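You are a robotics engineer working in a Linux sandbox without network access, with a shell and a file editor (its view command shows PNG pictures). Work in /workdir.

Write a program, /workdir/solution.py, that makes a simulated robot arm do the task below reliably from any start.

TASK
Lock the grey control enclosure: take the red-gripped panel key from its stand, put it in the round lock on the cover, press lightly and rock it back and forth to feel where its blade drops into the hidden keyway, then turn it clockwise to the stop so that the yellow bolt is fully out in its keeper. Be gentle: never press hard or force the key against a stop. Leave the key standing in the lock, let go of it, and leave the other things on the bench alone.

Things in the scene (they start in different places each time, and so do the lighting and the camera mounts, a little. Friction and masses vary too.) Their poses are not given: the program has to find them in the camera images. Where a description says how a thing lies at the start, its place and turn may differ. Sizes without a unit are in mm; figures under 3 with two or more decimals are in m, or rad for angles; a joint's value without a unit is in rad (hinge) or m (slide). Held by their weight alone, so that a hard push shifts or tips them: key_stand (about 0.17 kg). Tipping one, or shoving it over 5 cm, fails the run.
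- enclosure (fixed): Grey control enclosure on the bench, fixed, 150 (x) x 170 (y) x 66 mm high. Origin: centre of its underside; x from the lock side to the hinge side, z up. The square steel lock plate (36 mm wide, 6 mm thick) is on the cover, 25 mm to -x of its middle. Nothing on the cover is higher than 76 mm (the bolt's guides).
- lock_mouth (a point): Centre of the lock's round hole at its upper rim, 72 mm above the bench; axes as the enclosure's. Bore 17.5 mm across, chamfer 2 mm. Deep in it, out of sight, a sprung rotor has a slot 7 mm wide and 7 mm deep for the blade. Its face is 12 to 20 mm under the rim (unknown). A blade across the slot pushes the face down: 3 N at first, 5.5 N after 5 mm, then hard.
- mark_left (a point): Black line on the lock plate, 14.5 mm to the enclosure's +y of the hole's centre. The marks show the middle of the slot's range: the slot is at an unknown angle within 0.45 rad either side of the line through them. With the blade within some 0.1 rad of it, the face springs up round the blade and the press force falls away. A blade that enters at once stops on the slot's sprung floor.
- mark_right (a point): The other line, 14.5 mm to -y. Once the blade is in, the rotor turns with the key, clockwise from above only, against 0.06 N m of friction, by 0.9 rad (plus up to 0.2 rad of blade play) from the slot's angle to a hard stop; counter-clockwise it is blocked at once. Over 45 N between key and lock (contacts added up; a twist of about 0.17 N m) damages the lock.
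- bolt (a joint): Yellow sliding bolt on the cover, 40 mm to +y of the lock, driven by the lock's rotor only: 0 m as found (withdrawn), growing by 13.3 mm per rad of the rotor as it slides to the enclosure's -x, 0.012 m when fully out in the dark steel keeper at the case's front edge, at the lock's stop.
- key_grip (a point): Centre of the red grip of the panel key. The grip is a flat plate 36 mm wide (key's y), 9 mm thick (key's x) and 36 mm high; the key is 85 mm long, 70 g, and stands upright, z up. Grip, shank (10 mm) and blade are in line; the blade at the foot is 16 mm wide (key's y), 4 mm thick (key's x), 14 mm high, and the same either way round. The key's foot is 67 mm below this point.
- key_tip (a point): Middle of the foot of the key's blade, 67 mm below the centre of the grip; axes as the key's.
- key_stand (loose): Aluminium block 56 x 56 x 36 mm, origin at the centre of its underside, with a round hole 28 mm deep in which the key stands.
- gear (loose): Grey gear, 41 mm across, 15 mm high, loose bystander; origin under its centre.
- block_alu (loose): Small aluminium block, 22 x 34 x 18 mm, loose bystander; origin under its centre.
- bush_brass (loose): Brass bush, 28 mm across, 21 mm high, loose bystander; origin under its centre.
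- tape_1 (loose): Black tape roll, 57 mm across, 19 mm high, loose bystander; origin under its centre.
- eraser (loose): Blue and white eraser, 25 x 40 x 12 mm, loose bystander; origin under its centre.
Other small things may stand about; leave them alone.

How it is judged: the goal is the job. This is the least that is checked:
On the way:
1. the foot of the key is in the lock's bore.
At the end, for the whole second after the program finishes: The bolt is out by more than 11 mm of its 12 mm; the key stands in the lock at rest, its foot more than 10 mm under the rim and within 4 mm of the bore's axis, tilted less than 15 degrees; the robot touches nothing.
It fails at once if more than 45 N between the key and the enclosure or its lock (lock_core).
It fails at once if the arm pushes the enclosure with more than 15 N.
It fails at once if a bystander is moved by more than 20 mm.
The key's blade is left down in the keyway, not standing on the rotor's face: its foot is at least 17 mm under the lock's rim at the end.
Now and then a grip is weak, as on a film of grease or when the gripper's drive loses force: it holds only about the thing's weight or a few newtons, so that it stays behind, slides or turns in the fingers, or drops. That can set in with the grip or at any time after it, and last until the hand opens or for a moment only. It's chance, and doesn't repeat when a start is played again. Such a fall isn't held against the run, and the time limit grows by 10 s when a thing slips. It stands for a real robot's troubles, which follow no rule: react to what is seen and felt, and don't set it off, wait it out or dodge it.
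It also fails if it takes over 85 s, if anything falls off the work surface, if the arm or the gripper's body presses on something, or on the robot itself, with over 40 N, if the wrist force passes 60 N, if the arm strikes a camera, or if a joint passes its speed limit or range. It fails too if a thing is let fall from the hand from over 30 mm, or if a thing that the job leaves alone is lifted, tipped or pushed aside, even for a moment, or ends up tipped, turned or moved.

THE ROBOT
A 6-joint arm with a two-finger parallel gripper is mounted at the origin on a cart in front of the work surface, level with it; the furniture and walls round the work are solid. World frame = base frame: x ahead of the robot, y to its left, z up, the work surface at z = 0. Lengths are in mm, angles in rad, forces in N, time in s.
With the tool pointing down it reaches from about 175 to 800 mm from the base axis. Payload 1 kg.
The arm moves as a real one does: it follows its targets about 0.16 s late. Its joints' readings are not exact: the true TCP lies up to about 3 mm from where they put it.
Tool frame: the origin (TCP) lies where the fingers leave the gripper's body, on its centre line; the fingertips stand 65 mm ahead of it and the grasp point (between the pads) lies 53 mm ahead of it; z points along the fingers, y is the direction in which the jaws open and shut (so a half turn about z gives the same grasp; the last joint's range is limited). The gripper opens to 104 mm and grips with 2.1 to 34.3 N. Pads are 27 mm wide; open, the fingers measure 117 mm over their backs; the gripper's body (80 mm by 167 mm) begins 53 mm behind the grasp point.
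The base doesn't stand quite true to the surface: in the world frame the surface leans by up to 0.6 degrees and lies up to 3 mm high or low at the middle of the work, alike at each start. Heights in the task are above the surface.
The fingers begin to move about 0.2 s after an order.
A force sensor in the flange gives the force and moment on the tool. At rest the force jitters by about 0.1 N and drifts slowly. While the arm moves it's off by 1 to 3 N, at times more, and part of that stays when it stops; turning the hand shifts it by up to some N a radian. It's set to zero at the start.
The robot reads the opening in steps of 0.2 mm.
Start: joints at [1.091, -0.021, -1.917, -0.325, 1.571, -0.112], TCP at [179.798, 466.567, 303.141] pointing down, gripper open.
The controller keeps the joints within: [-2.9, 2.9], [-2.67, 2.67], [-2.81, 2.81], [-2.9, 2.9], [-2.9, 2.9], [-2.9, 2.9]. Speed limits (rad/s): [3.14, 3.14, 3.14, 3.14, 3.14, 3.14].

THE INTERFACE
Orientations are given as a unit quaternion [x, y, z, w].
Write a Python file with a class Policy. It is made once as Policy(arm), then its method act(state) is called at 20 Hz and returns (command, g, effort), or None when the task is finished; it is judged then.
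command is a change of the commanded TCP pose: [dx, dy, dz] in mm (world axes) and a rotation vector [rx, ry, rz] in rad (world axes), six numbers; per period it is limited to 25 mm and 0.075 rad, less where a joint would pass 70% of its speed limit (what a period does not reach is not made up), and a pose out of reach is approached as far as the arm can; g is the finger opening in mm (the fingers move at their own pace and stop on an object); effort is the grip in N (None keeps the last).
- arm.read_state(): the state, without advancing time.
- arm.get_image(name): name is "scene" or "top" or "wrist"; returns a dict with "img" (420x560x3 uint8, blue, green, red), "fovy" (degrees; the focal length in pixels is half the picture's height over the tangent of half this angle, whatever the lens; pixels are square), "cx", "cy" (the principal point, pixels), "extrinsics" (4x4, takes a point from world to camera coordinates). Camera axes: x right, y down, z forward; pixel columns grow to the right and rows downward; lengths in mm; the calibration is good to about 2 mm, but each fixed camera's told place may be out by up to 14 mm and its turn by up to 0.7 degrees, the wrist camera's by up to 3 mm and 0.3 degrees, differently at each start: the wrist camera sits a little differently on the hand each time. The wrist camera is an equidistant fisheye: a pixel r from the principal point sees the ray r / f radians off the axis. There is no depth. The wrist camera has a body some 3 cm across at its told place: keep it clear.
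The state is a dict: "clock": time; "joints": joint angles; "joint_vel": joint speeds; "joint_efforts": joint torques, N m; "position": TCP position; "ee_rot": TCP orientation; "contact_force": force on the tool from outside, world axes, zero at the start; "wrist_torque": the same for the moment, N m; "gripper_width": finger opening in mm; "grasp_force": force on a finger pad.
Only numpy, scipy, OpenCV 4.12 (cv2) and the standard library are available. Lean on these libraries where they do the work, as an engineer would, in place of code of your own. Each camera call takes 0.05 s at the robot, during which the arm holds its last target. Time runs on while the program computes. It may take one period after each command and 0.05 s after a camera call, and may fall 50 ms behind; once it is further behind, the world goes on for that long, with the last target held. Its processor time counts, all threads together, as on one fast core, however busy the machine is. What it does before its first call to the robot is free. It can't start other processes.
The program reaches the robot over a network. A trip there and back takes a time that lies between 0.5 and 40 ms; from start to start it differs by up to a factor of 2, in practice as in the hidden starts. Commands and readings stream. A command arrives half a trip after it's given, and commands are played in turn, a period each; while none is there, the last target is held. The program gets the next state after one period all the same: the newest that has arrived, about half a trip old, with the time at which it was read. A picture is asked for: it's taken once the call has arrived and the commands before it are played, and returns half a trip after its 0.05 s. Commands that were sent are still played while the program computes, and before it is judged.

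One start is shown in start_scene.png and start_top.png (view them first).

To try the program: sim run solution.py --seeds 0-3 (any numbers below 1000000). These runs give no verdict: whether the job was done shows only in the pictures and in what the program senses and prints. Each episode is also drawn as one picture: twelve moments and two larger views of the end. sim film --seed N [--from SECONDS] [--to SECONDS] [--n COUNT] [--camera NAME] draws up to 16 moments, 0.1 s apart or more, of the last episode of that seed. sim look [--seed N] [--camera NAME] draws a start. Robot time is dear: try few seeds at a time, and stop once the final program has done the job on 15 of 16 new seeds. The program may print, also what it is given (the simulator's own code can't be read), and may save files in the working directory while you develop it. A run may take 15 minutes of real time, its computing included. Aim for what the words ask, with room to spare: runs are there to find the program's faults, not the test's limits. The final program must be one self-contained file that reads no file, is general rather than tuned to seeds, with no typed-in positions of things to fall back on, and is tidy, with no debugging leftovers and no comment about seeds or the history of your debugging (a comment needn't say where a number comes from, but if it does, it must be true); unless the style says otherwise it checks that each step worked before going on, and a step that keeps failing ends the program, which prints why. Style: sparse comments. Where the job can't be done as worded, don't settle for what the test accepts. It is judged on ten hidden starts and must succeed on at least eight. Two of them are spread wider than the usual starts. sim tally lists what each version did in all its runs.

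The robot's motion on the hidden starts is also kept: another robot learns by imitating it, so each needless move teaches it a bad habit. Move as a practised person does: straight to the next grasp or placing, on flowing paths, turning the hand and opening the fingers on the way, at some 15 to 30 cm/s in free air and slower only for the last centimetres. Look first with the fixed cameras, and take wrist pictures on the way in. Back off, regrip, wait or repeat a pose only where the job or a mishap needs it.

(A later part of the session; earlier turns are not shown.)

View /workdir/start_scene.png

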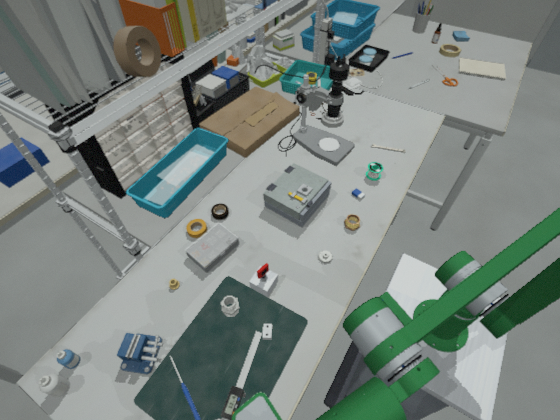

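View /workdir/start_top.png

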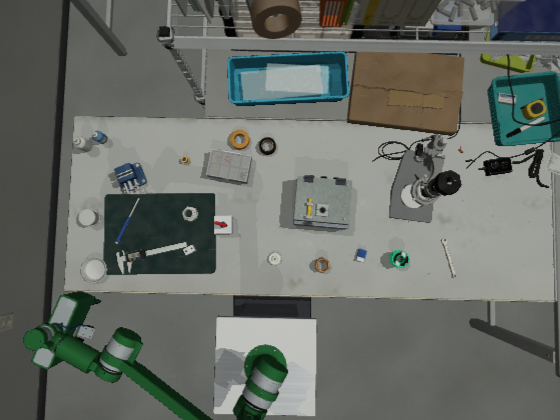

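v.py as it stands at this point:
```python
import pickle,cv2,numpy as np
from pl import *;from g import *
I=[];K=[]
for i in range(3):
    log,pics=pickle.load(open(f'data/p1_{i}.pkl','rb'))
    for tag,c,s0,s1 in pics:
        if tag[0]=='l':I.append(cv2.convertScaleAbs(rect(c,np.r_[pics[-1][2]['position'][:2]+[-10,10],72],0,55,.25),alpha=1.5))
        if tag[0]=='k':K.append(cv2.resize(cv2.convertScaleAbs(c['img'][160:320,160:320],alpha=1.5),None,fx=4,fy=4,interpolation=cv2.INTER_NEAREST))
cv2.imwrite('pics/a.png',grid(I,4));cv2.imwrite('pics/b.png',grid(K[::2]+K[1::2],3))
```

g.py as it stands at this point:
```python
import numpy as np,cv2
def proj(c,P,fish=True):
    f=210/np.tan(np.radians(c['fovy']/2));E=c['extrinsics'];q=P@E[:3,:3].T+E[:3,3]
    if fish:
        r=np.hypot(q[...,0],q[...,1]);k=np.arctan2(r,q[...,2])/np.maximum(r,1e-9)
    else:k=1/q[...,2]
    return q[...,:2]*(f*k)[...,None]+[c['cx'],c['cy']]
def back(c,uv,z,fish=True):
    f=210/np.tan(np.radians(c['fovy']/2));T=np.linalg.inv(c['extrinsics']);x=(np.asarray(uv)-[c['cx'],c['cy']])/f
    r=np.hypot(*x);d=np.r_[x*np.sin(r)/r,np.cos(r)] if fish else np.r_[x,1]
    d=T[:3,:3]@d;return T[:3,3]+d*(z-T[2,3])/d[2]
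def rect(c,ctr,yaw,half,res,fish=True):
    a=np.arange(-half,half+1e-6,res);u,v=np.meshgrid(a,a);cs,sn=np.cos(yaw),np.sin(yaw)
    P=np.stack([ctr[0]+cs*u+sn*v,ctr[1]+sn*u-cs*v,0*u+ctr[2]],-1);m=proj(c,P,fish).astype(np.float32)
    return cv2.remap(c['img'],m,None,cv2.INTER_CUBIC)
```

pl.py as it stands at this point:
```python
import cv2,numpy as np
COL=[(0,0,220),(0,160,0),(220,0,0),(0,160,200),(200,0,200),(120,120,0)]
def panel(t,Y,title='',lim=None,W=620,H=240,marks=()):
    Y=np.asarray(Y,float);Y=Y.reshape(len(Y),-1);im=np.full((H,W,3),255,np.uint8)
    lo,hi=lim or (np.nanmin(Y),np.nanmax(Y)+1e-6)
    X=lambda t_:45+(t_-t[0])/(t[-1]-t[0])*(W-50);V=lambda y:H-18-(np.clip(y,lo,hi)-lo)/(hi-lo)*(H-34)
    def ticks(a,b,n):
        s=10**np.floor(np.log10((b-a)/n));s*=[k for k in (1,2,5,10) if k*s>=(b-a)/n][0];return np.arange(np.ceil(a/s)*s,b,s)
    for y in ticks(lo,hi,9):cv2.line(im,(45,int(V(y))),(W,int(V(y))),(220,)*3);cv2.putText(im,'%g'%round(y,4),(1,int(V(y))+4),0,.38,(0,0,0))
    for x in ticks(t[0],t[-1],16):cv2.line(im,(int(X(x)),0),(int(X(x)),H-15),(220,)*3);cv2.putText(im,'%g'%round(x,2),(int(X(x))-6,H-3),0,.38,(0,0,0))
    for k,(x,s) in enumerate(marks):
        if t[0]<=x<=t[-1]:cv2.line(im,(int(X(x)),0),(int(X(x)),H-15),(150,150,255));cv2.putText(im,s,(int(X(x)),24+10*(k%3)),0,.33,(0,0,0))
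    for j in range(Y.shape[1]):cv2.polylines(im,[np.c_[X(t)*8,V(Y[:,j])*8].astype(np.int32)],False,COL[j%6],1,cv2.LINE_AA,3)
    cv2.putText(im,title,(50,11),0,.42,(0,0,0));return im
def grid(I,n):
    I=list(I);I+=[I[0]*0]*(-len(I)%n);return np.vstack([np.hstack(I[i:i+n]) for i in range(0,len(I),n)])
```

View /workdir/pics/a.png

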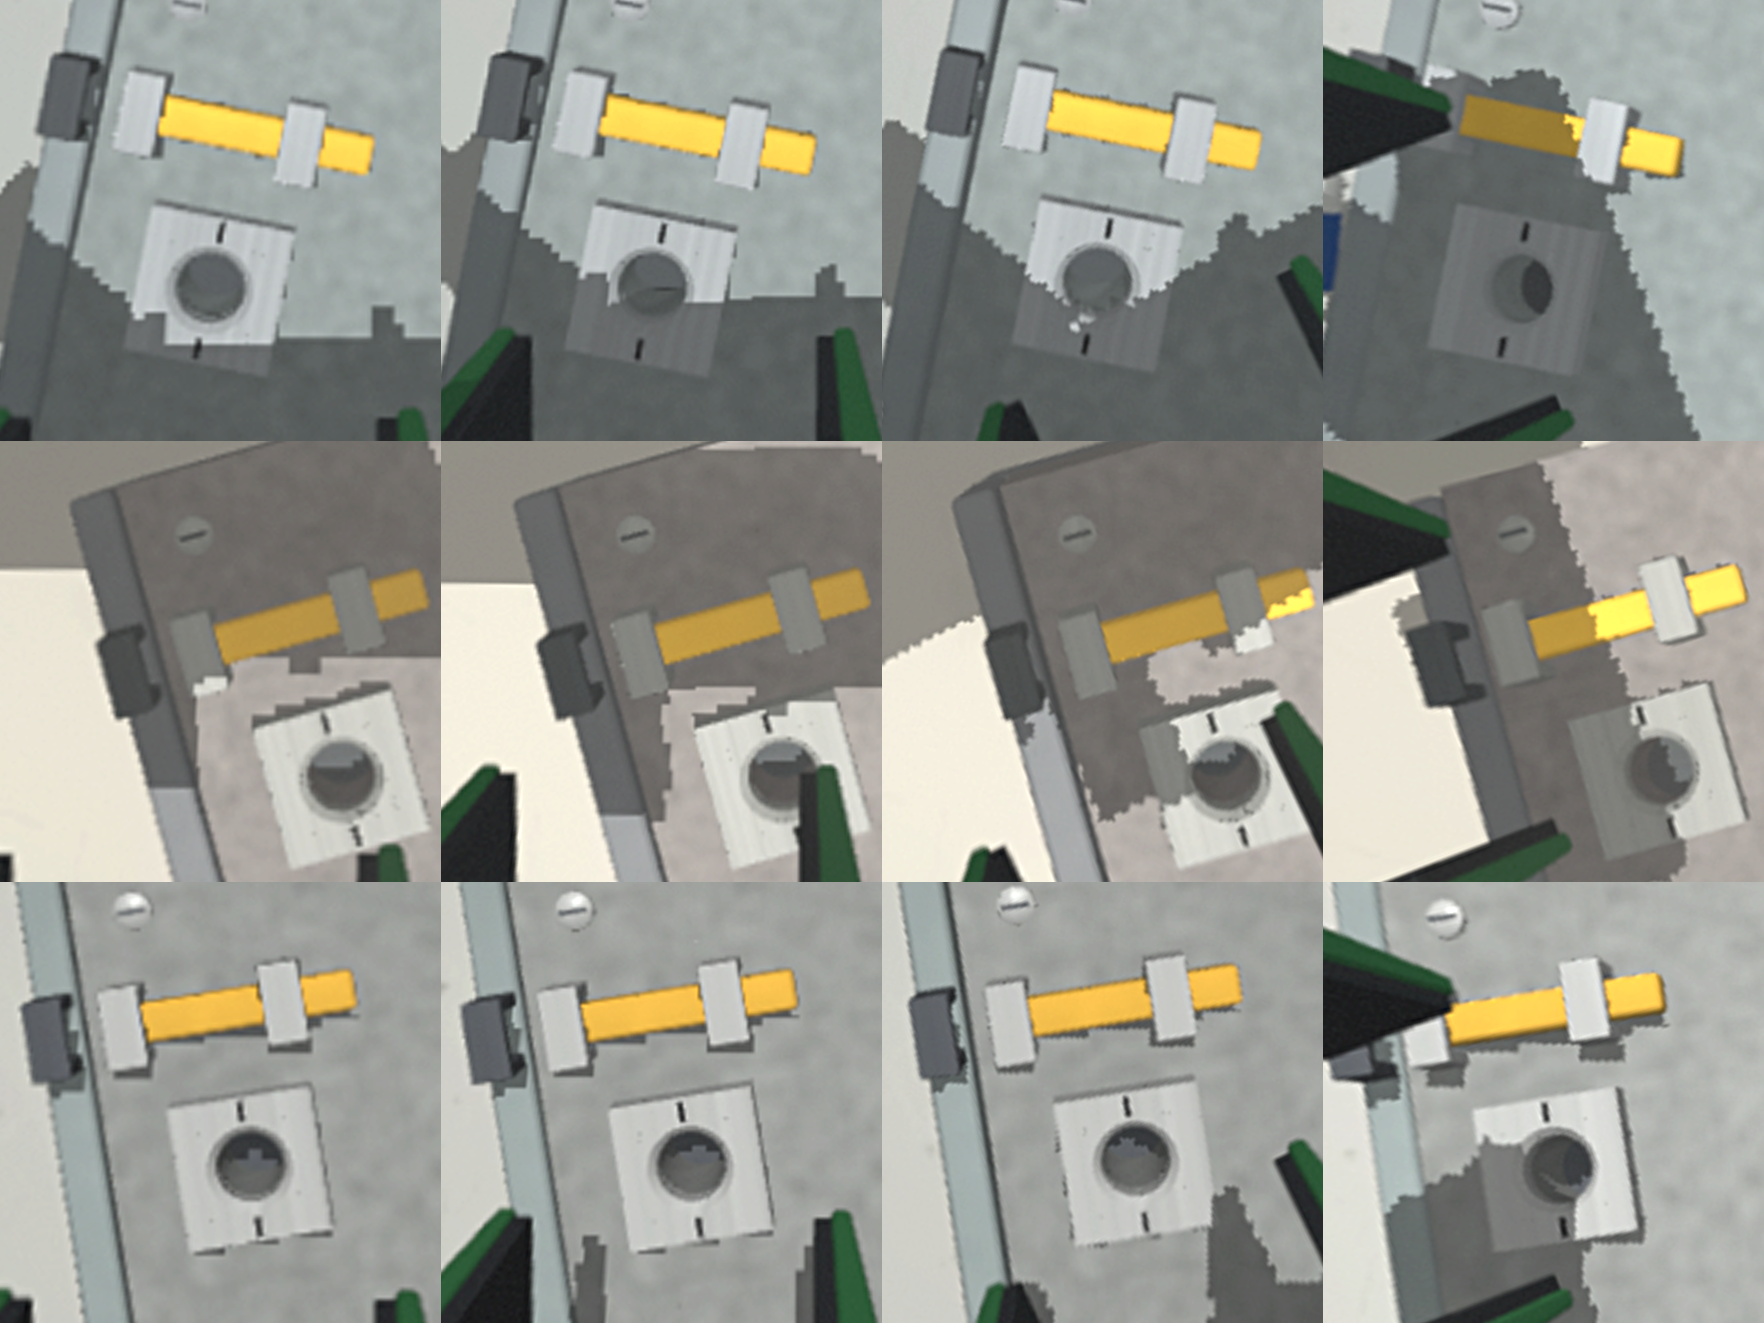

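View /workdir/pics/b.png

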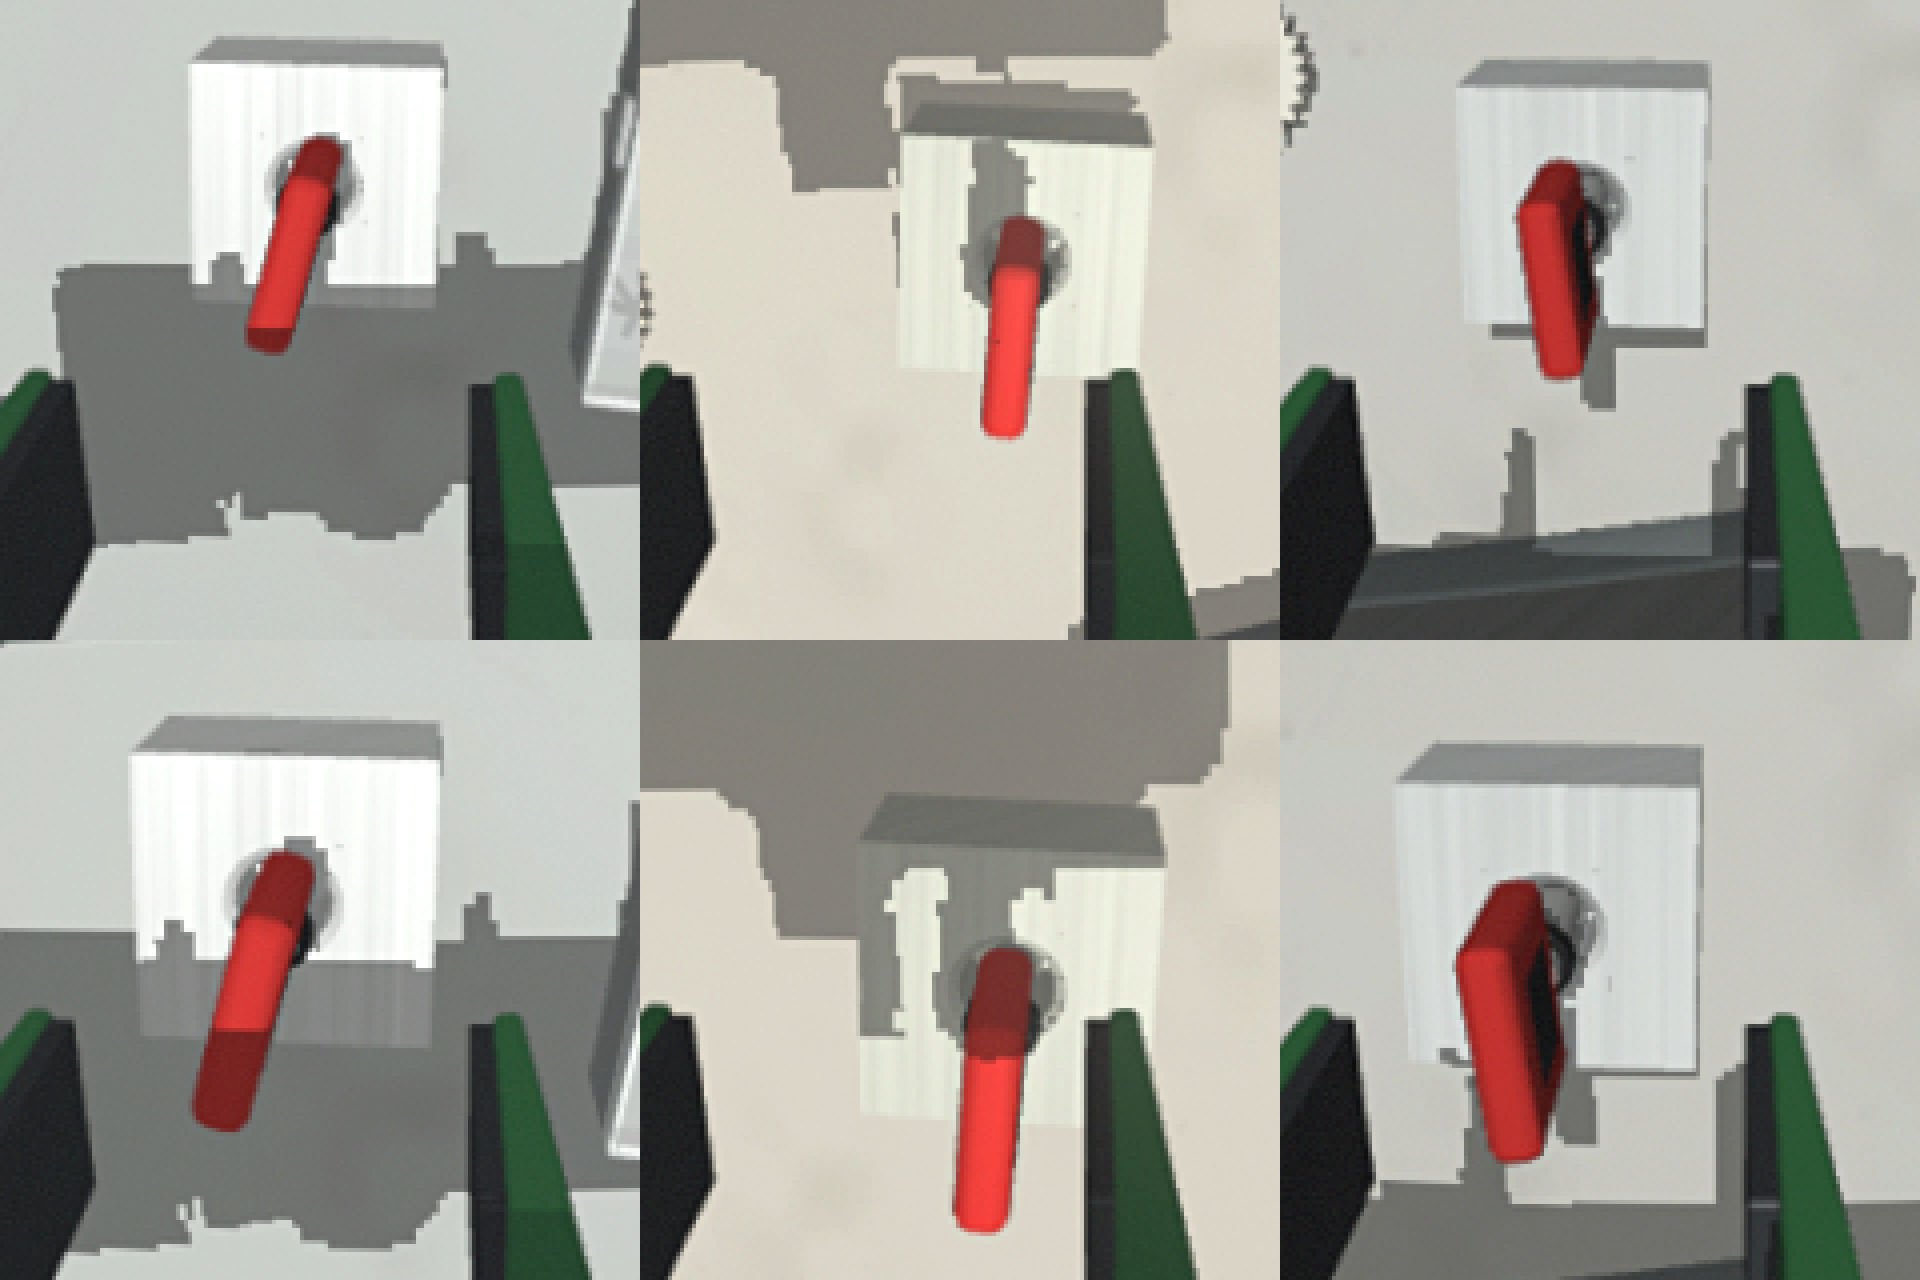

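```bash
cd /workdir; cat > v.py <<'E'
import pickle,cv2,numpy as np
from scipy.spatial.transform import Rotation as R
np.set_printoptions(precision=2,suppress=True,linewidth=200)
log,pics=pickle.load(open('data/p1_1.pkl','rb'))
q0=log[135]['joints']
for s in log[42:75]+log[118::3]:
    M=R.from_quat(s['ee_rot']).as_matrix()
    print('%.2f'%s['clock'],s['cmd'][2].round(1),s['position']-s['cmd']-[1.46,.055,1.555],M[:2,2]*1000,(s['joints']-q0)*1000,s['joint_efforts'])
print([ (s['clock'],s['gripper_width']) for s in log[:30:2]])
E
python3 v.py
```

```text
2.27 230.4 [-10.23  11.42   1.93] [0.32 4.89] [ 387.11 -346.14 -285.17   60.69   -2.04  404.56] [-0.39 -6.44  9.47 -2.1   0.06 -0.05]
2.33 230.1 [-8.33  8.61  1.53] [0.59 3.2 ] [ 377.55 -337.21 -278.84   57.87   -3.73  391.31] [-0.32 -6.69  9.43 -2.03  0.07 -0.09]
2.38 230.0 [-5.96  5.62  1.09] [1.01 3.42] [ 369.77 -329.47 -273.13   55.46   -3.5   380.31] [-0.27 -6.79  9.31 -2.04  0.06 -0.08]
2.42 230.0 [-3.81  3.01  0.65] [1.31 3.94] [ 364.13 -323.45 -268.64   53.65   -2.97  372.05] [-0.2  -6.88  9.33 -2.07  0.06 -0.1 ]
2.48 230.0 [-2.34  1.37  0.34] [1.5  4.48] [ 360.57 -319.28 -265.53   52.44   -2.42  366.52] [-0.28 -6.87  9.35 -2.06  0.09 -0.07]
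2.52 230.0 [-1.44  0.5   0.16] [1.65 4.94] [ 358.64 -316.68 -263.57   51.65   -1.95  363.14] [-0.36 -6.81  9.35 -2.11  0.04 -0.06]
2.58 230.0 [-0.89  0.1   0.06] [1.81 5.3 ] [ 357.71 -315.12 -262.36   51.16   -1.59  361.19] [-0.49 -6.76  9.39 -2.04  0.06 -0.03]
2.62 230.0 [-0.57 -0.04  0.02] [1.93 5.55] [ 357.36 -314.18 -261.63   50.83   -1.33  360.1 ] [-0.54 -6.72  9.42 -2.07  0.11 -0.08]
2.67 230.0 [-0.38 -0.02 -0.01] [2.03 5.96] [ 357.28 -313.64 -261.2    50.63   -0.92  359.54] [-0.45 -6.73  9.36 -2.04  0.03 -0.03]
2.73 230.0 [-0.25  0.13 -0.01] [2.14 7.07] [ 357.28 -313.29 -260.91   50.5     0.19  359.26] [-0.41 -6.69  9.39 -2.07  0.07 -0.04]
2.77 230.0 [-0.17  0.41 -0.01] [2.24 9.  ] [ 357.29 -313.09 -260.73   50.41    2.12  359.13] [-0.41 -6.69  9.42 -2.02  0.01 -0.06]
2.88 228.9 [-0.08  0.33  1.07] [2.33 8.48] [ 357.29 -312.83 -260.54   50.24    1.6   359.08] [-0.37 -6.61  9.46 -2.08 -0.07 -0.06]
2.93 225.9 [0.04 0.28 4.  ] [2.71 8.09] [ 357.29 -312.43 -260.53   49.47    1.22  359.09] [-0.39 -6.57  8.83 -2.05 -0.12 -0.08]
2.98 221.4 [0.48 0.21 8.3 ] [4.16 7.7 ] [ 357.28 -310.98 -260.53   46.56    0.86  359.09] [-0.33 -6.36  7.25 -2.15 -0.04 -0.03]
3.03 215.7 [ 1.15  0.16 13.06] [6.69 7.37] [ 357.29 -307.86 -261.58   39.85    0.6   359.09] [-0.43 -5.9   6.56 -1.92 -0.05 -0.07]
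3.08 209.3 [ 1.29  0.13 16.61] [7.   7.15] [ 357.28 -302.5  -265.6    30.16    0.39  359.09] [-0.35 -6.02  6.74 -1.92 -0.02 -0.04]
3.13 202.5 [ 1.13  0.11 18.89] [6.09 7.02] [ 357.28 -294.79 -271.98   16.97    0.23  359.08] [-0.4  -6.26  6.78 -1.98 -0.1  -0.02]
3.18 195.7 [ 0.96  0.11 20.18] [5.07 7.  ] [ 357.29 -285.09 -279.56    0.71    0.18  359.09] [-0.39 -6.53  6.88 -2.07 -0.02  0.  ]
3.23 189.3 [ 0.89  0.11 20.59] [4.52 7.02] [ 357.28 -273.87 -287.52  -17.92    0.19  359.09] [-0.4  -6.65  6.9  -2.02 -0.07 -0.03]
3.28 183.6 [ 0.85  0.11 19.95] [4.07 7.02] [ 357.28 -261.65 -295.58  -37.75    0.19  359.09] [-0.37 -6.92  6.94 -2.09 -0.   -0.06]
3.33 179.1 [ 0.78  0.11 18.14] [3.55 7.04] [ 357.29 -249.06 -303.39  -57.63    0.19  359.09] [-0.38 -7.11  6.95 -2.13 -0.06 -0.04]
3.38 176.1 [ 0.68  0.11 15.15] [3.03 7.06] [ 357.27 -236.88 -310.54  -76.44    0.2   359.09] [-0.37 -7.37  6.99 -2.09 -0.11 -0.01]
3.43 175.0 [ 0.56  0.11 10.98] [2.49 7.07] [ 357.28 -225.96 -316.64  -92.92    0.2   359.09] [-0.42 -7.69  6.96 -2.16 -0.03 -0.01]
3.48 175.0 [0.41 0.11 6.82] [2.04 7.  ] [ 357.28 -217.25 -321.47 -106.01    0.12  359.09] [-0.42 -7.83  6.98 -2.17 -0.04 -0.02]
3.53 175.0 [0.29 0.09 3.97] [1.89 6.88] [ 357.27 -211.26 -324.83 -115.21   -0.    359.09] [-0.42 -7.79  6.97 -2.13 -0.06  0.02]
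3.58 175.0 [0.26 0.08 2.33] [2.21 6.77] [ 357.28 -207.64 -326.84 -121.16   -0.11  359.09] [-0.47 -7.62  6.76 -2.2  -0.05 -0.01]
3.63 175.0 [0.28 0.07 1.45] [2.64 6.68] [ 357.28 -205.61 -327.96 -124.75   -0.19  359.09] [-0.42 -7.41  6.66 -2.1  -0.04  0.01]
3.68 175.0 [0.29 0.06 0.98] [2.97 6.62] [ 357.28 -204.52 -328.62 -126.83   -0.25  359.09] [-0.47 -7.36  6.6  -2.09 -0.1   0.03]
3.73 175.0 [0.28 0.05 0.71] [3.12 6.57] [ 357.27 -203.93 -329.03 -127.99   -0.29  359.09] [-0.38 -7.29  6.56 -2.08 -0.08  0.03]
3.78 175.0 [0.25 0.05 0.54] [3.16 6.52] [ 357.28 -203.61 -329.31 -128.62   -0.34  359.1 ] [-0.5  -7.2   6.54 -2.09 -0.07  0.01]
3.83 175.0 [0.21 0.04 0.42] [3.13 6.49] [ 357.28 -203.44 -329.53 -128.98   -0.37  359.09] [-0.44 -7.21  6.5  -2.11 -0.03  0.01]
3.95 175.2 [-0.09  0.63  0.06] [2.9  6.45] [ 357.28 -203.24 -329.82 -129.25   -0.41  359.09] [-0.57 -7.2   6.55 -2.08 -0.03 -0.01]
4.00 175.7 [-0.72  2.28 -0.51] [2.86 6.48] [ 357.12 -203.19 -329.84 -129.26   -0.38  359.09] [-0.59 -7.2   6.71 -1.99 -0.08  0.04]
6.38 217.5 [ 0.97 -0.16 15.8 ] [5.77 6.26] [  0.12 -55.98  46.96 100.     1.03   2.05] [-0.49 -9.28  7.1  -2.01 -0.08 -0.05]
6.53 202.0 [ 0.42 -0.06 16.02] [3.13 6.75] [  0.05 -35.18  27.26  62.12   0.5    2.05] [-0.52 -9.86  7.35 -2.08 -0.04  0.01]
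6.68 195.0 [0.05 0.07 8.35] [1.64 7.39] [  0.01 -13.35   9.7   24.36   0.54   2.06] [ -0.48 -10.43   7.45  -2.13  -0.1    0.03]
6.83 195.0 [-0.03  0.12  1.49] [1.9  7.49] [-0.01 -2.47  1.78  5.36  0.73  2.05] [ -0.46 -10.35   7.26  -2.1   -0.05  -0.03]
6.98 195.0 [0.12 0.01 0.46] [2.9  6.66] [ 0.01 -0.45  0.48  0.79  0.34  2.05] [ -0.5  -10.01   7.06  -2.06  -0.06  -0.05]
7.20 195.0 [ 0.07 -0.02  0.18] [2.79 6.41] [ 0.   -0.06  0.06  0.01  0.06  2.06] [ -0.41 -10.03   7.04  -2.08  -0.07   0.01]
7.35 195.0 [ 0.04 -0.02  0.1 ] [2.62 6.39] [-0.    0.02 -0.01 -0.01 -0.02 -3.96] [ -0.42 -10.02   7.12  -2.06  -0.06  -0.04]
7.50 195.0 [ 0.04 -0.03  0.06] [2.54 6.35] [  0.01   0.08  -0.01  -0.01  -0.09 -31.64] [ -0.42 -10.01   7.19  -1.85  -0.09  -0.07]
7.65 195.0 [ 0.03 -0.03  0.03] [2.48 6.37] [  0.01   0.13  -0.02  -0.    -0.09 -88.11] [ -0.38 -10.     7.36  -1.59  -0.07  -0.03]
7.80 195.0 [-0.05 -0.01 -0.09] [1.82 6.51] [  -0.      0.17   -0.01    0.63   -0.21 -161.88] [ -0.38 -10.01   7.48  -1.58  -0.06  -0.06]
7.95 195.0 [-0.17  0.02 -0.25] [0.95 6.71] [   0.      0.22   -0.01    1.47   -0.34 -243.21] [ -0.34 -10.01   7.68  -1.53  -0.08  -0.08]
8.10 195.0 [-0.28  0.04 -0.4 ] [0.11 6.87] [   0.      0.26   -0.01    2.26   -0.5  -323.95] [ -0.3  -10.02   7.92  -1.56  -0.04  -0.02]
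8.25 195.0 [-0.38  0.05 -0.53] [-0.59  6.97] [   0.01    0.3    -0.01    2.9    -0.67 -390.93] [ -0.33 -10.03   8.05  -1.61  -0.01  -0.02]
8.40 195.0 [-0.48  0.07 -0.67] [-1.34  7.13] [   0.      0.33   -0.01    3.64   -0.8  -431.46] [-0.23 -9.99  8.46 -1.55 -0.09 -0.08]
8.55 195.0 [-0.55  0.09 -0.76] [-1.86  7.29] [   0.      0.34   -0.01    4.17   -0.85 -444.89] [ -0.17 -10.     9.12  -1.56  -0.08  -0.03]
8.70 195.0 [-0.41  0.03 -0.55] [-1.58  7.17] [   0.      0.36    0.55    4.4    -0.86 -447.45] [ -0.09 -10.01   9.19  -1.54  -0.07  -0.03]
8.91 195.0 [-0.15 -0.07 -0.18] [-0.92  6.9 ] [   0.01    0.36    1.4     4.55   -0.86 -447.8 ] [  0.01 -10.02   9.21  -1.56  -0.02   0.  ]
9.06 195.0 [-0.09 -0.1  -0.09] [-0.75  6.84] [  -0.      0.37    1.61    4.56   -0.85 -439.51] [  0.1  -10.09   9.19  -1.65  -0.1    0.04]
9.21 195.0 [-0.08 -0.1  -0.08] [-0.73  6.83] [   0.      0.36    1.62    4.56   -0.86 -412.59] [  0.17 -10.13   9.14  -1.75  -0.03   0.04]
9.36 195.0 [-0.08 -0.1  -0.08] [-0.72  6.83] [   0.      0.36    1.62    4.56   -0.85 -366.12] [  0.16 -10.15   8.99  -1.94   0.     0.06]
9.51 195.0 [-0.05 -0.11 -0.04] [-0.49  6.74] [  -0.      0.37    1.63    4.31   -0.85 -301.73] [  0.13 -10.21   8.88  -2.09   0.01   0.04]
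9.66 195.0 [ 0.06 -0.15  0.09] [0.26 6.45] [   0.      0.37    1.63    3.5    -0.85 -221.55] [  0.1  -10.25   8.65  -2.06   0.02   0.07]
9.81 195.0 [ 0.19 -0.21  0.25] [1.18 6.09] [  -0.      0.36    1.63    2.52   -0.84 -128.03] [  0.08 -10.36   8.37  -2.04   0.03   0.07]
9.96 195.0 [ 0.33 -0.26  0.43] [2.21 5.68] [  0.01   0.36   1.62   1.41  -0.83 -23.66] [  0.13 -10.43   8.14  -2.04   0.05   0.08]
10.11 195.0 [ 0.49 -0.32  0.62] [3.32 5.24] [ 0.    0.36  1.62  0.21 -0.83 89.12] [  0.11 -10.5    7.82  -2.05   0.08   0.06]
10.26 195.0 [ 0.65 -0.39  0.82] [4.48 4.77] [  0.01   0.37   1.63  -1.04  -0.83 207.84] [  0.15 -10.52   7.5   -2.07   0.04   0.09]
10.41 195.0 [ 0.82 -0.45  1.02] [5.64 4.31] [  0.     0.36   1.62  -2.29  -0.83 330.55] [  0.2  -10.62   7.29  -2.07   0.02   0.07]
10.56 195.0 [ 0.98 -0.52  1.22] [6.79 3.85] [  0.     0.36   1.61  -3.54  -0.83 455.59] [  0.24 -10.62   7.01  -2.04  -0.02   0.06]
10.71 195.0 [ 0.97 -0.55  1.2 ] [7.34 3.39] [ -0.     0.36   1.18  -4.65  -1.06 579.  ] [  0.3  -10.64   7.08  -2.11  -0.02   0.07]
10.86 195.0 [ 0.95 -0.61  1.17] [7.74 2.73] [ -0.     0.37   0.78  -5.67  -1.52 697.1 ] [  0.37 -10.76   7.03  -2.09  -0.04   0.05]
11.01 195.0 [ 0.94 -0.68  1.17] [8.07 2.06] [ -0.     0.36   0.45  -6.56  -2.02 808.31] [  0.45 -10.79   7.1   -2.07  -0.14   0.07]
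11.16 195.0 [ 0.91 -0.75  1.15] [8.3  1.42] [ -0.     0.36   0.17  -7.29  -2.52 910.59] [  0.51 -10.75   7.04  -2.05  -0.08   0.06]
11.31 195.0 [ 0.9  -0.82  1.15] [8.45 0.83] [   0.01    0.37   -0.05   -7.86   -3.03 1001.45] [  0.62 -10.75   7.07  -2.05  -0.01   0.06]
11.46 195.0 [ 0.88 -0.88  1.15] [8.55 0.31] [   0.01    0.37   -0.2    -8.31   -3.46 1078.4 ] [  0.69 -10.78   7.06  -2.05  -0.03   0.1 ]
11.61 195.0 [ 0.86 -0.93  1.14] [ 8.59 -0.1 ] [   0.      0.37   -0.32   -8.61   -3.83 1138.97] [  0.74 -10.82   7.05  -2.04  -0.06   0.09]
11.76 195.0 [ 0.71 -0.82  0.9 ] [ 8.31 -0.29] [   0.15    0.37   -1.03   -9.12   -4.11 1179.29] [  0.68 -11.06   7.04  -2.1   -0.08   0.12]
11.91 195.0 [ 0.32 -0.4   0.23] [7.17 0.03] [   0.61    0.36   -2.62   -9.55   -4.24 1198.45] [  0.72 -11.45   7.13  -2.03  -0.08   0.04]
12.06 195.0 [ 0.14 -0.15 -0.1 ] [6.62 0.21] [   0.91    0.36   -3.43   -9.78   -4.28 1203.03] [  0.73 -11.9    7.06  -2.03  -0.06   0.05]
12.21 195.0 [ 0.06 -0.04 -0.25] [6.38 0.28] [   1.03    0.36   -3.79   -9.89   -4.31 1203.57] [  0.74 -12.33   7.06  -2.07  -0.06   0.03]
[(0.0, 103.66799999999999), (0.1583, 103.66799999999999), (0.2583, 103.66799999999999), (0.3583, 88.19200000000001), (0.4583, 61.268), (0.5583, 51.304), (0.6583, 50.24400000000001), (0.7583, 50.032000000000004), (0.8583, 50.032000000000004), (0.9583, 50.032000000000004), (1.0583, 50.032000000000004), (1.1583, 50.032000000000004), (1.2583, 50.032000000000004), (1.3583, 50.032000000000004), (1.4583, 50.032000000000004)]
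```

```bash
cd /workdir; cat > v.py <<'E'
import pickle,cv2,numpy as np,time
from scipy.spatial.transform import Rotation as R
from scipy.optimize import least_squares
from g import *;from pl import *
np.set_printoptions(precision=2,suppress=True,linewidth=200)
def rays(c,uv):
    f=210/np.tan(np.radians(c['fovy']/2));T=np.linalg.inv(c['extrinsics']);x=(uv-[c['cx'],c['cy']])/f
    r=np.hypot(*x.T)[:,None];return np.c_[x*np.sin(r)/r,np.cos(r)]@T[:3,:3].T,T[:3,3]
def planes(c,p):
    u,v=proj(c,p).astype(int);u0,v0=max(u-70,0),max(v-70,0)
    im=c['img'][v0:v+70,u0:u+70].astype(np.float32)
    a=im[...,2]-np.maximum(im[...,0],im[...,1])
    core=((a>.5*im[...,2])&(a>15)).astype(np.uint8)
    n,l,s,_=cv2.connectedComponentsWithStats(core);core=(l==1+s[1:,4].argmax()).astype(np.uint8)
    near=cv2.dilate(core,np.ones((3,3)))
    fr=near*a/np.maximum(cv2.dilate(a*core,np.ones((3,3))),1)
    m=cv2.resize(fr,None,fx=4,fy=4)>.5
    pts=cv2.convexHull(cv2.findNonZero(m.astype(np.uint8)))[:,0]
    d,C=rays(c,(pts+.5)/4-.5+[u0,v0]);ax=d.mean(0);ax/=np.linalg.norm(ax)
    e1=np.cross(ax,[1,0,0]);e1/=np.linalg.norm(e1);e2=np.cross(ax,e1)
    th=np.arange(48)*np.pi/24;D=np.outer(np.cos(th),e1)+np.outer(np.sin(th),e2)
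    h=((d/(d@ax)[:,None])@D.T).max(0);N=D-h[:,None]*ax;N/=np.linalg.norm(N,axis=1)[:,None]
    return N,N@C
def res(x,N,o,r=2.,half=np.array([18,4.5,18])):
    M=R.from_euler('z',x[3]).as_matrix()
    return N@x[:3]-o+np.abs(N@M)@(half-r)+r
for i in range(3):
    log,pics=pickle.load(open(f'data/p1_{i}.pkl','rb'));p=np.r_[pics[3][2]['position'][:2],75]
    V=[planes(q[1],p) for q in pics[:4]]
    for N,o in V:
        f=least_squares(lambda x:res(np.r_[x[:2],75,x[2]],N,o),np.r_[p[:2],1.5]);f2=least_squares(lambda x:res(x,N,o),np.r_[p,1.5]);print(f.x,f.fun.std().round(2),f2.x,f2.fun.std().round(2))
    N=np.vstack([v[0] for v in V[2:]]);o=np.hstack([v[1] for v in V[2:]])
    f=least_squares(lambda x:res(x,N,o,x[4],x[5:]),np.r_[p,1.5,2,18,4.5,18]);print('all',f.x,f.fun.std())
I=[]
for i in range(16):
    d=pickle.load(open(f'data/start{i}.pkl','rb'));im=d['wrist']['img']
    I.append(cv2.resize(cv2.convertScaleAbs(np.hstack([im[235:295,100:150],im[235:295,315:365]]),alpha=1.8),None,fx=4.5,fy=4.5,interpolation=cv2.INTER_NEAREST))
cv2.imwrite('pics/a.png',grid(I,4))
E
python3 v.py
```

View /workdir/pics/a.png

```text
[520.73 124.32   1.31] 0.34 [526.05 111.11  56.42   1.3 ] 0.23
[523.28 133.32   1.29] 3.36 [ 528.7    56.21 -108.22    1.37] 2.09
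[520.95 123.25   1.28] 0.29 [519.02 118.09  59.5    1.28] 0.27
[521.21 123.49   1.28] 0.28 [519.43 118.78  63.93   1.29] 0.22
all [520.59 122.07  70.95   1.29   3.25  17.04   4.27  20.31] 0.10925868820647953
[489.25  33.9    1.74] 2.17 [515.12 -43.15 -15.69   1.69] 1.45
[488.07  26.94   1.53] 0.6 [489.3   15.93  55.44   1.53] 0.8
[487.08  26.19   1.48] 0.26 [486.13  20.    59.65   1.48] 0.24
[487.3   26.41   1.47] 0.24 [486.49  21.18  64.89   1.47] 0.25
all [487.03  25.26  72.08   1.48   2.92  16.71   4.17  20.21] 0.13129161691524344
[460.38  49.47   1.9 ] 4.19 [ 517.83 -181.46 -220.22    1.85] 2.17
[460.95  34.86   1.59] 0.75 [460.44  21.78  49.74   1.59] 1.03
[461.65  34.4    1.67] 0.29 [459.06  27.74  56.15   1.67] 0.23
[461.6   34.65   1.66] 0.25 [459.33  28.9   62.3    1.66] 0.22
all [461.36  33.86  73.09   1.68   2.57  17.07   3.98  18.25] 0.12946670652509337
```

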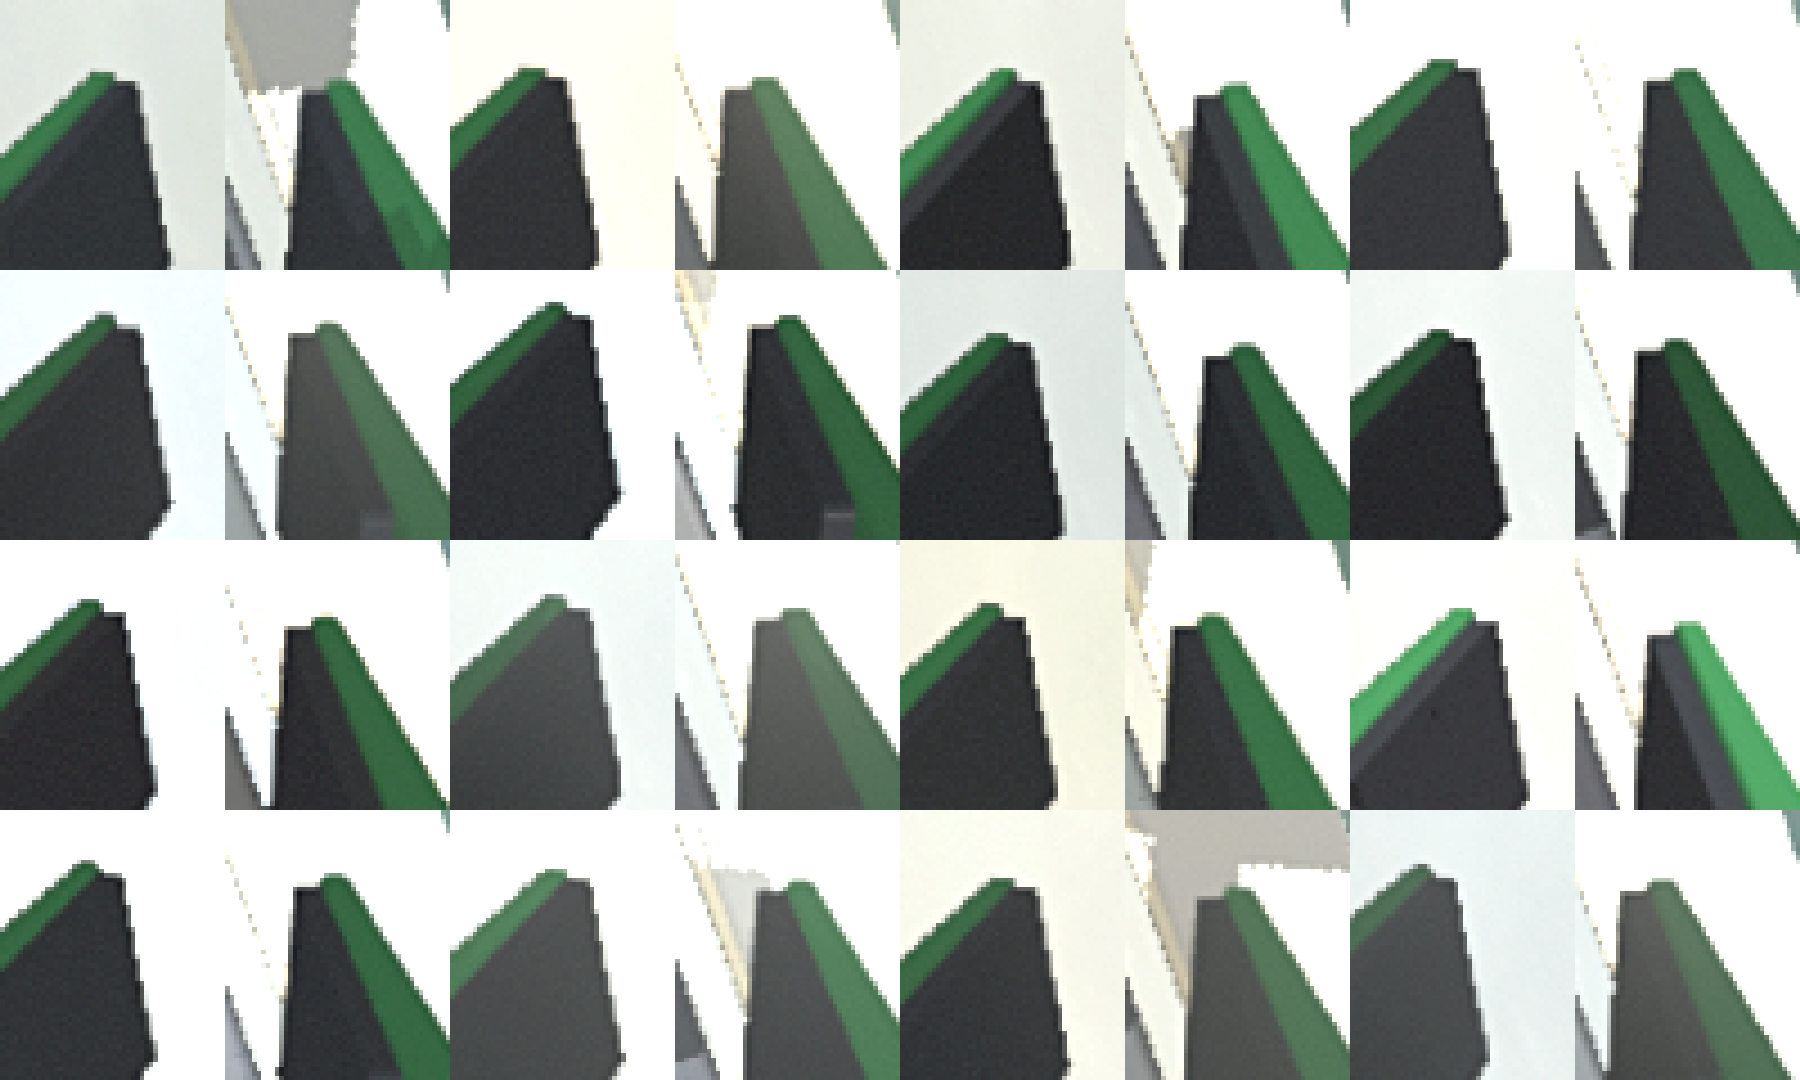

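```bash
cd /workdir; cat > vis.py <<'E'
"""Lock the control enclosure with the red panel key. Units: mm, rad, N, N m, s."""
from collections import deque

import cv2
import numpy as np
from scipy.optimize import least_squares
from scipy.spatial.transform import Rotation

cv2.setNumThreads(1)

GRIP_HALF = np.array([18.0, 4.5, 18.0])     # along the blade, across it, along the shank
GRIP_ROUND = np.array([4.0, 2.0, 4.0])
GRIP_TO_FOOT = 67.0
GRIP_IN_STAND = 75.0
RIM = 72.0
MARK = 14.5
BOLT_MIDDLE = np.array([-6.0, 40.0])        # the bolt between its guides, from the lock's hole
FINGER_TIP = np.array([13.5, 5.0, 65.0])    # green tip's corner; y from the pad's face


class Abort(Exception):
    pass


def wrap(a, period=2 * np.pi):
    return (a + period / 2) % period - period / 2


def turn2(a):
    return np.array([[np.cos(a), -np.sin(a)], [np.sin(a), np.cos(a)]])


def unit(v):
    return v / np.linalg.norm(v, axis=-1, keepdims=True)


def blobs(mask, least):
    """Pixel coordinates of each connected patch, largest first."""
    _, labels, stats, _ = cv2.connectedComponentsWithStats(mask.astype(np.uint8))
    found = []
    for i in 1 + np.argsort(-stats[1:, 4]):
        x, y, w, h, area = stats[i]
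        if area >= least:
            found.append(np.argwhere(labels[y:y + h, x:x + w] == i)[:, ::-1] + [x, y])
    return found


def redness(img):
    b, g, r = cv2.split(img.astype(np.float32))
    excess = r - np.maximum(b, g)
    return excess, (excess > 0.36 * r) & (excess > 14) & (g - b < 0.25 * excess)


def yellow(img):
    return cv2.inRange(cv2.cvtColor(img, cv2.COLOR_BGR2HSV), (15, 85, 40), (38, 255, 255))


def outline(strength, core, zoom=4):
    """Sub-pixel points of a coloured patch, out to where its colour has fallen by half."""
    box = np.ones((3, 3), np.uint8)
    level = cv2.dilate(strength * core, box)
    share = np.where(level > 0, strength / np.maximum(level, 1), 0).astype(np.float32)
    fine = cv2.resize(share, None, fx=zoom, fy=zoom) > 0.5
    return (cv2.findNonZero(fine.astype(np.uint8))[:, 0] + 0.5) / zoom - 0.5


class View:
    """A picture and the pose of its camera."""

    def __init__(self, picture, fisheye=False):
        self.img = picture["img"]
        self.fisheye = fisheye
        self.f = self.img.shape[0] / 2 / np.tan(np.radians(picture["fovy"]) / 2)
        self.c = np.array([picture["cx"], picture["cy"]])
        pose = np.linalg.inv(picture["extrinsics"])
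        self.axes, self.eye = pose[:3, :3], pose[:3, 3]

    def project(self, points):
        q = (points - self.eye) @ self.axes
        if self.fisheye:
            r = np.hypot(q[..., 0], q[..., 1]) + 1e-9
            scale = np.arctan2(r, q[..., 2]) / r
        else:
            scale = 1 / q[..., 2]
        return self.c + self.f * q[..., :2] * scale[..., None]

    def rays(self, pixels):
        x = (np.atleast_2d(pixels) - self.c) / self.f
        r = np.linalg.norm(x, axis=1, keepdims=True) + 1e-9
        angle = r if self.fisheye else np.arctan(r)
        return np.hstack([x / r * np.sin(angle), np.cos(angle)]) @ self.axes.T

    def at_height(self, pixels, z):
        d = self.rays(pixels)
        return self.eye + d * ((z - self.eye[2]) / d[:, 2:])

    def window(self, point, half):
        corner = np.maximum(self.project(point).astype(int) - half, 0)
        return self.img[corner[1]:corner[1] + 2 * half, corner[0]:corner[0] + 2 * half], corner

    def plan(self, centre, yaw, xs, ys):
        """The picture resampled on a level grid; columns follow xs and rows ys."""
        grid = np.stack(np.meshgrid(xs, ys), -1) @ turn2(yaw).T + centre[:2]
        pixels = self.project(np.dstack([grid, np.full(grid.shape[:2], centre[2])]))
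        return cv2.remap(self.img, pixels.astype(np.float32), None, cv2.INTER_LINEAR), grid


def finger_pixels(view, tips):
    seen = []
    for tip in tips:
        img, corner = view.window(tip, 16)
        b, g, r = cv2.split(img.astype(np.float32))
        excess = g - (b + r) / 2
        core = np.zeros(excess.shape, np.float32)
        patches = blobs((excess > 0.14 * g) & (excess > 6), 20)
        if not patches:
            return None
        core[patches[0][:, 1], patches[0][:, 0]] = 1
        points = outline(excess, core)
        seen.append(corner + points[points[:, 1] < points[:, 1].min() + 2.5].mean(0))
    return np.array(seen)


def grip_planes(view, near, half):
    """Planes through the camera that touch the red grip's silhouette, or None."""
    img, corner = view.window(near, half)
    if min(img.shape[:2]) < 8:
        return None
    excess, mask = redness(img)
    patches = blobs(mask, 15)
    if not patches:
        return None
    core = np.zeros(mask.shape, np.float32)
    core[patches[0][:, 1], patches[0][:, 0]] = 1
    x, y, w, h = cv2.boundingRect(cv2.dilate(core, np.ones((5, 5))).astype(np.uint8))
    points = outline(excess[y:y + h, x:x + w], core[y:y + h, x:x + w])
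    rays = view.rays(cv2.convexHull(points.astype(np.float32))[:, 0] + corner + [x, y])
    axis = unit(rays.mean(0))
    right = unit(np.cross(view.axes[:, 1], axis))
    angles = np.arange(48) * np.pi / 24
    outward = np.outer(np.cos(angles), right) + np.outer(np.sin(angles), np.cross(axis, right))
    reach = (rays / (rays @ axis)[:, None] @ outward.T).max(0)
    normals = unit(outward - np.outer(reach, axis))
    return np.c_[normals, normals @ view.eye]


def grip_misfit(planes, centre, axes, rnd=GRIP_ROUND, half=GRIP_HALF):
    """How far a grip at this pose would stick out through each plane."""
    n = planes[:, :3] @ axes
    support = np.abs(n) @ (half - rnd) + np.linalg.norm(n * rnd, axis=1)
    return planes[:, :3] @ centre + support - planes[:, 3]


def bolt_pose(points):
    """Lock position and yaw (up to a half turn) from the bolt's level points."""
    _, _, (along, _) = np.linalg.svd(points - points.mean(0), full_matrices=False)
    return np.arctan2(along[1], along[0])


def find_marks(view, lock, reach):
    """Pixels of the two marks and the enclosure's yaw, near the guess lock = (x, y, z, yaw)."""
    span = np.arange(-45.0 - reach, 45.0 + reach)
    img, grid = view.plan(np.r_[lock[:2] + turn2(lock[3]) @ [5, 40], lock[2]], lock[3], span, span)
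    parts = [grid[p[:, 1], p[:, 0]] for p in blobs(yellow(img), 40)[:2]]
    if not parts or not 200 < len(parts[0]) < 450:
        return None
    yaw = lock[3] + wrap(bolt_pose(np.vstack(parts)) - lock[3], np.pi)
    hole = parts[0].mean(0) - turn2(yaw) @ BOLT_MIDDLE

    step = 0.25
    img, grid = view.plan(np.r_[hole, lock[2]], yaw, np.arange(-8, 8, step), np.arange(-24, 24, step))
    grey = img.max(2).astype(np.float32) + 1
    dark = 1 - grey / cv2.morphologyEx(grey, cv2.MORPH_CLOSE, np.ones((1, 13), np.uint8))
    line = cv2.blur(dark, (3, 19))
    gap = int(2 * MARK / step)
    pair = np.sqrt(np.maximum(line[:-gap] * line[gap:], 0))[14:-14, 12:-12]
    _, score, _, (col, row) = cv2.minMaxLoc(pair)
    if score < 0.2:
        return None
    marks = []
    for r in (row + 14, row + 14 + gap):
        area = np.s_[r - 14:r + 15, col + 7:col + 18]
        weight = np.clip(dark[area] / line[r, col + 12] - 0.35, 0, 0.4)
        marks.append(np.average(grid[area].reshape(-1, 2), 0, weight.ravel()))
    return view.project(np.c_[marks, [lock[2]] * 2]), yaw, score, parts
E
cat > v.py <<'E'
import pickle,time
from vis import *;from pl import *
np.set_printoptions(precision=2,suppress=True,linewidth=200)
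def tips(d):
    st=d['state'];M=Rotation.from_quat(st['ee_rot']).as_matrix();v=View(d['wrist'],True)
    v.axes=M.T@v.axes;v.eye=M.T@(v.eye-st['position']);w=st['gripper_width']/2
    T=np.array([(FINGER_TIP+[0,w,0])*[1,s,1] for s in (-1,1)]);px=finger_pixels(v,T)
    P=v.at_height(px,65);return np.r_[P[:,0].mean(),P[:,1].mean(),(P[1,1]-P[0,1])/2-w,P[1,0]-P[0,0]]
A=np.array([tips(pickle.load(open(f'data/start{i}.pkl','rb'))) for i in range(16)]);print(A,A.mean(0))
for i in range(3):
    log,pics=pickle.load(open(f'data/p1_{i}.pkl','rb'))
    O=[]
    for tag,c,s0,s1 in pics[-4:]:
        v=View(c,True);t=time.time();r=find_marks(v,np.r_[s0['position'][:2],72,0],25);t=time.time()-t
        if r is None:print('none');continue
        P=v.at_height(r[0],72);d=P[1]-P[0];ya=np.arctan2(-d[0],d[1]);h=P.mean(0)
        print(tag,h,np.linalg.norm(d).round(2),round(ya,3),round(r[1],3),round(r[2],2),[(len(p),(p.mean(0)-h[:2])@turn2(ya)) for p in r[3]],round(t,3))
        O.append((v,r[0],Rotation.from_quat(s0['ee_rot']).as_matrix()))
    def res(x):
        o=[]
        for v,px,M in O:
            for s,p in zip((-1,1),px):o+=list(v.project(np.r_[x[:2]+turn2(x[3])@[0,s*14.5],x[2]]-M@np.r_[x[4:],0])-p)
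        return o
    f=least_squares(res,np.r_[h,ya,0,0]);print(f.x,np.std(f.fun))
V=[]
for i in range(3):
    log,pics=pickle.load(open(f'data/p1_{i}.pkl','rb'));p=np.r_[pics[3][2]['position'][:2],75]
    V.append((p,np.vstack([grip_planes(View(q[1],True),p,70) for q in pics[2:4]])))
for free in (0,1):
  f=least_squares(lambda x:np.hstack([grip_misfit(P,x[4*i:4*i+3],Rotation.from_euler('z',x[4*i+3]).as_matrix(),x[[12,13,12]],GRIP_HALF-x[14]*free) for i,(p,P) in enumerate(V)]),np.r_[np.hstack([np.r_[p,1.5] for p,P in V]),4,2,0]);print(f.x,f.fun.std())
E
python3 v.py
```

```text
[[ 8.99  1.97  5.83  0.47]
 [ 9.54 -1.    5.71  0.83]
 [ 9.07  1.95  5.28 -0.56]
 [10.63  1.13  5.98  0.54]
 [12.49  1.61  4.59  0.69]
 [13.83  2.27  4.88  0.23]
 [10.16  1.87  6.26  0.83]
 [10.49  0.29  5.71  0.89]
 [ 9.98  0.37  5.72 -0.39]
 [10.88  2.5   5.77  0.33]
 [10.01 -0.55  4.89  0.86]
 [ 9.23  2.66  5.01 -0.31]
 [11.16  0.73  6.27  0.19]
 [10.46  2.79  6.01  0.02]
 [ 9.51  1.77  5.73  0.54]
 [10.66 -1.84  6.27  0.27]] [10.44  1.16  5.62  0.34]
l240 [ 389.95 -244.5    72.  ] 29.33 -0.2 -0.195 0.51 [(326, array([-5.34, 40.92])), (135, array([26.6 , 41.06]))] 0.046
l195 [ 390.09 -244.7    72.  ] 29.59 -0.199 -0.197 0.56 [(328, array([-5.35, 41.25])), (136, array([26.74, 41.29]))] 0.018
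l195a [ 391.51 -243.4    72.  ] 29.52 -0.198 -0.197 0.59 [(324, array([-4.96, 41.09])), (129, array([26.84, 41.06]))] 0.012
l195b [ 385.32 -244.19   72.  ] 29.2 -0.2 -0.202 0.52 [(308, array([-6.09, 40.5 ])), (151, array([27.07, 40.44]))] 0.012
[ 388.21 -240.91   74.7    -0.2     2.66   -2.32] 0.1153976271229649
l240 [ 573.7  -179.88   72.  ] 29.2 0.271 0.27 0.44 [(325, array([-5.28, 40.72])), (139, array([26.48, 40.75]))] 0.011
none
l195a [ 574.9  -179.82   72.  ] 29.26 0.272 0.271 0.54 [(334, array([-5.07, 41.05])), (137, array([26.56, 41.  ]))] 0.01
l195b [ 571.66 -177.75   72.  ] 29.2 0.261 0.275 0.44 [(322, array([-6.08, 39.59])), (146, array([26.3 , 39.99]))] 0.009
[ 574.12 -177.21   73.25    0.27    2.11    0.37] 0.0881490828799235
l240 [ 421.83 -160.58   72.  ] 29.23 0.158 0.16 0.53 [(319, array([-5.48, 40.32])), (138, array([26.48, 40.46]))] 0.011
l195 [ 421.74 -160.68   72.  ] 29.06 0.157 0.159 0.61 [(319, array([-5.71, 40.56])), (138, array([26.33, 40.62]))] 0.011
l195a [ 422.94 -159.4    72.  ] 29.27 0.159 0.163 0.57 [(320, array([-5.22, 40.58])), (130, array([26.44, 40.71]))] 0.011
l195b [ 417.28 -160.73   72.  ] 29.06 0.156 0.162 0.6 [(307, array([-6.03, 39.66])), (152, array([26.53, 39.84]))] 0.012
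[ 419.52 -157.42   73.18    0.16    2.79   -2.4 ] 0.05554572139952815
[520.8  122.62  73.24   1.28 487.16  25.97  74.36   1.47 461.13  33.15  71.7    1.66   4.32   3.17   0.  ] 0.17018001302252858
[520.86 122.79  73.5    1.28 487.17  26.06  74.41   1.47 461.18  33.34  72.03   1.66   2.89   3.26   0.32] 0.15351205246864802
```

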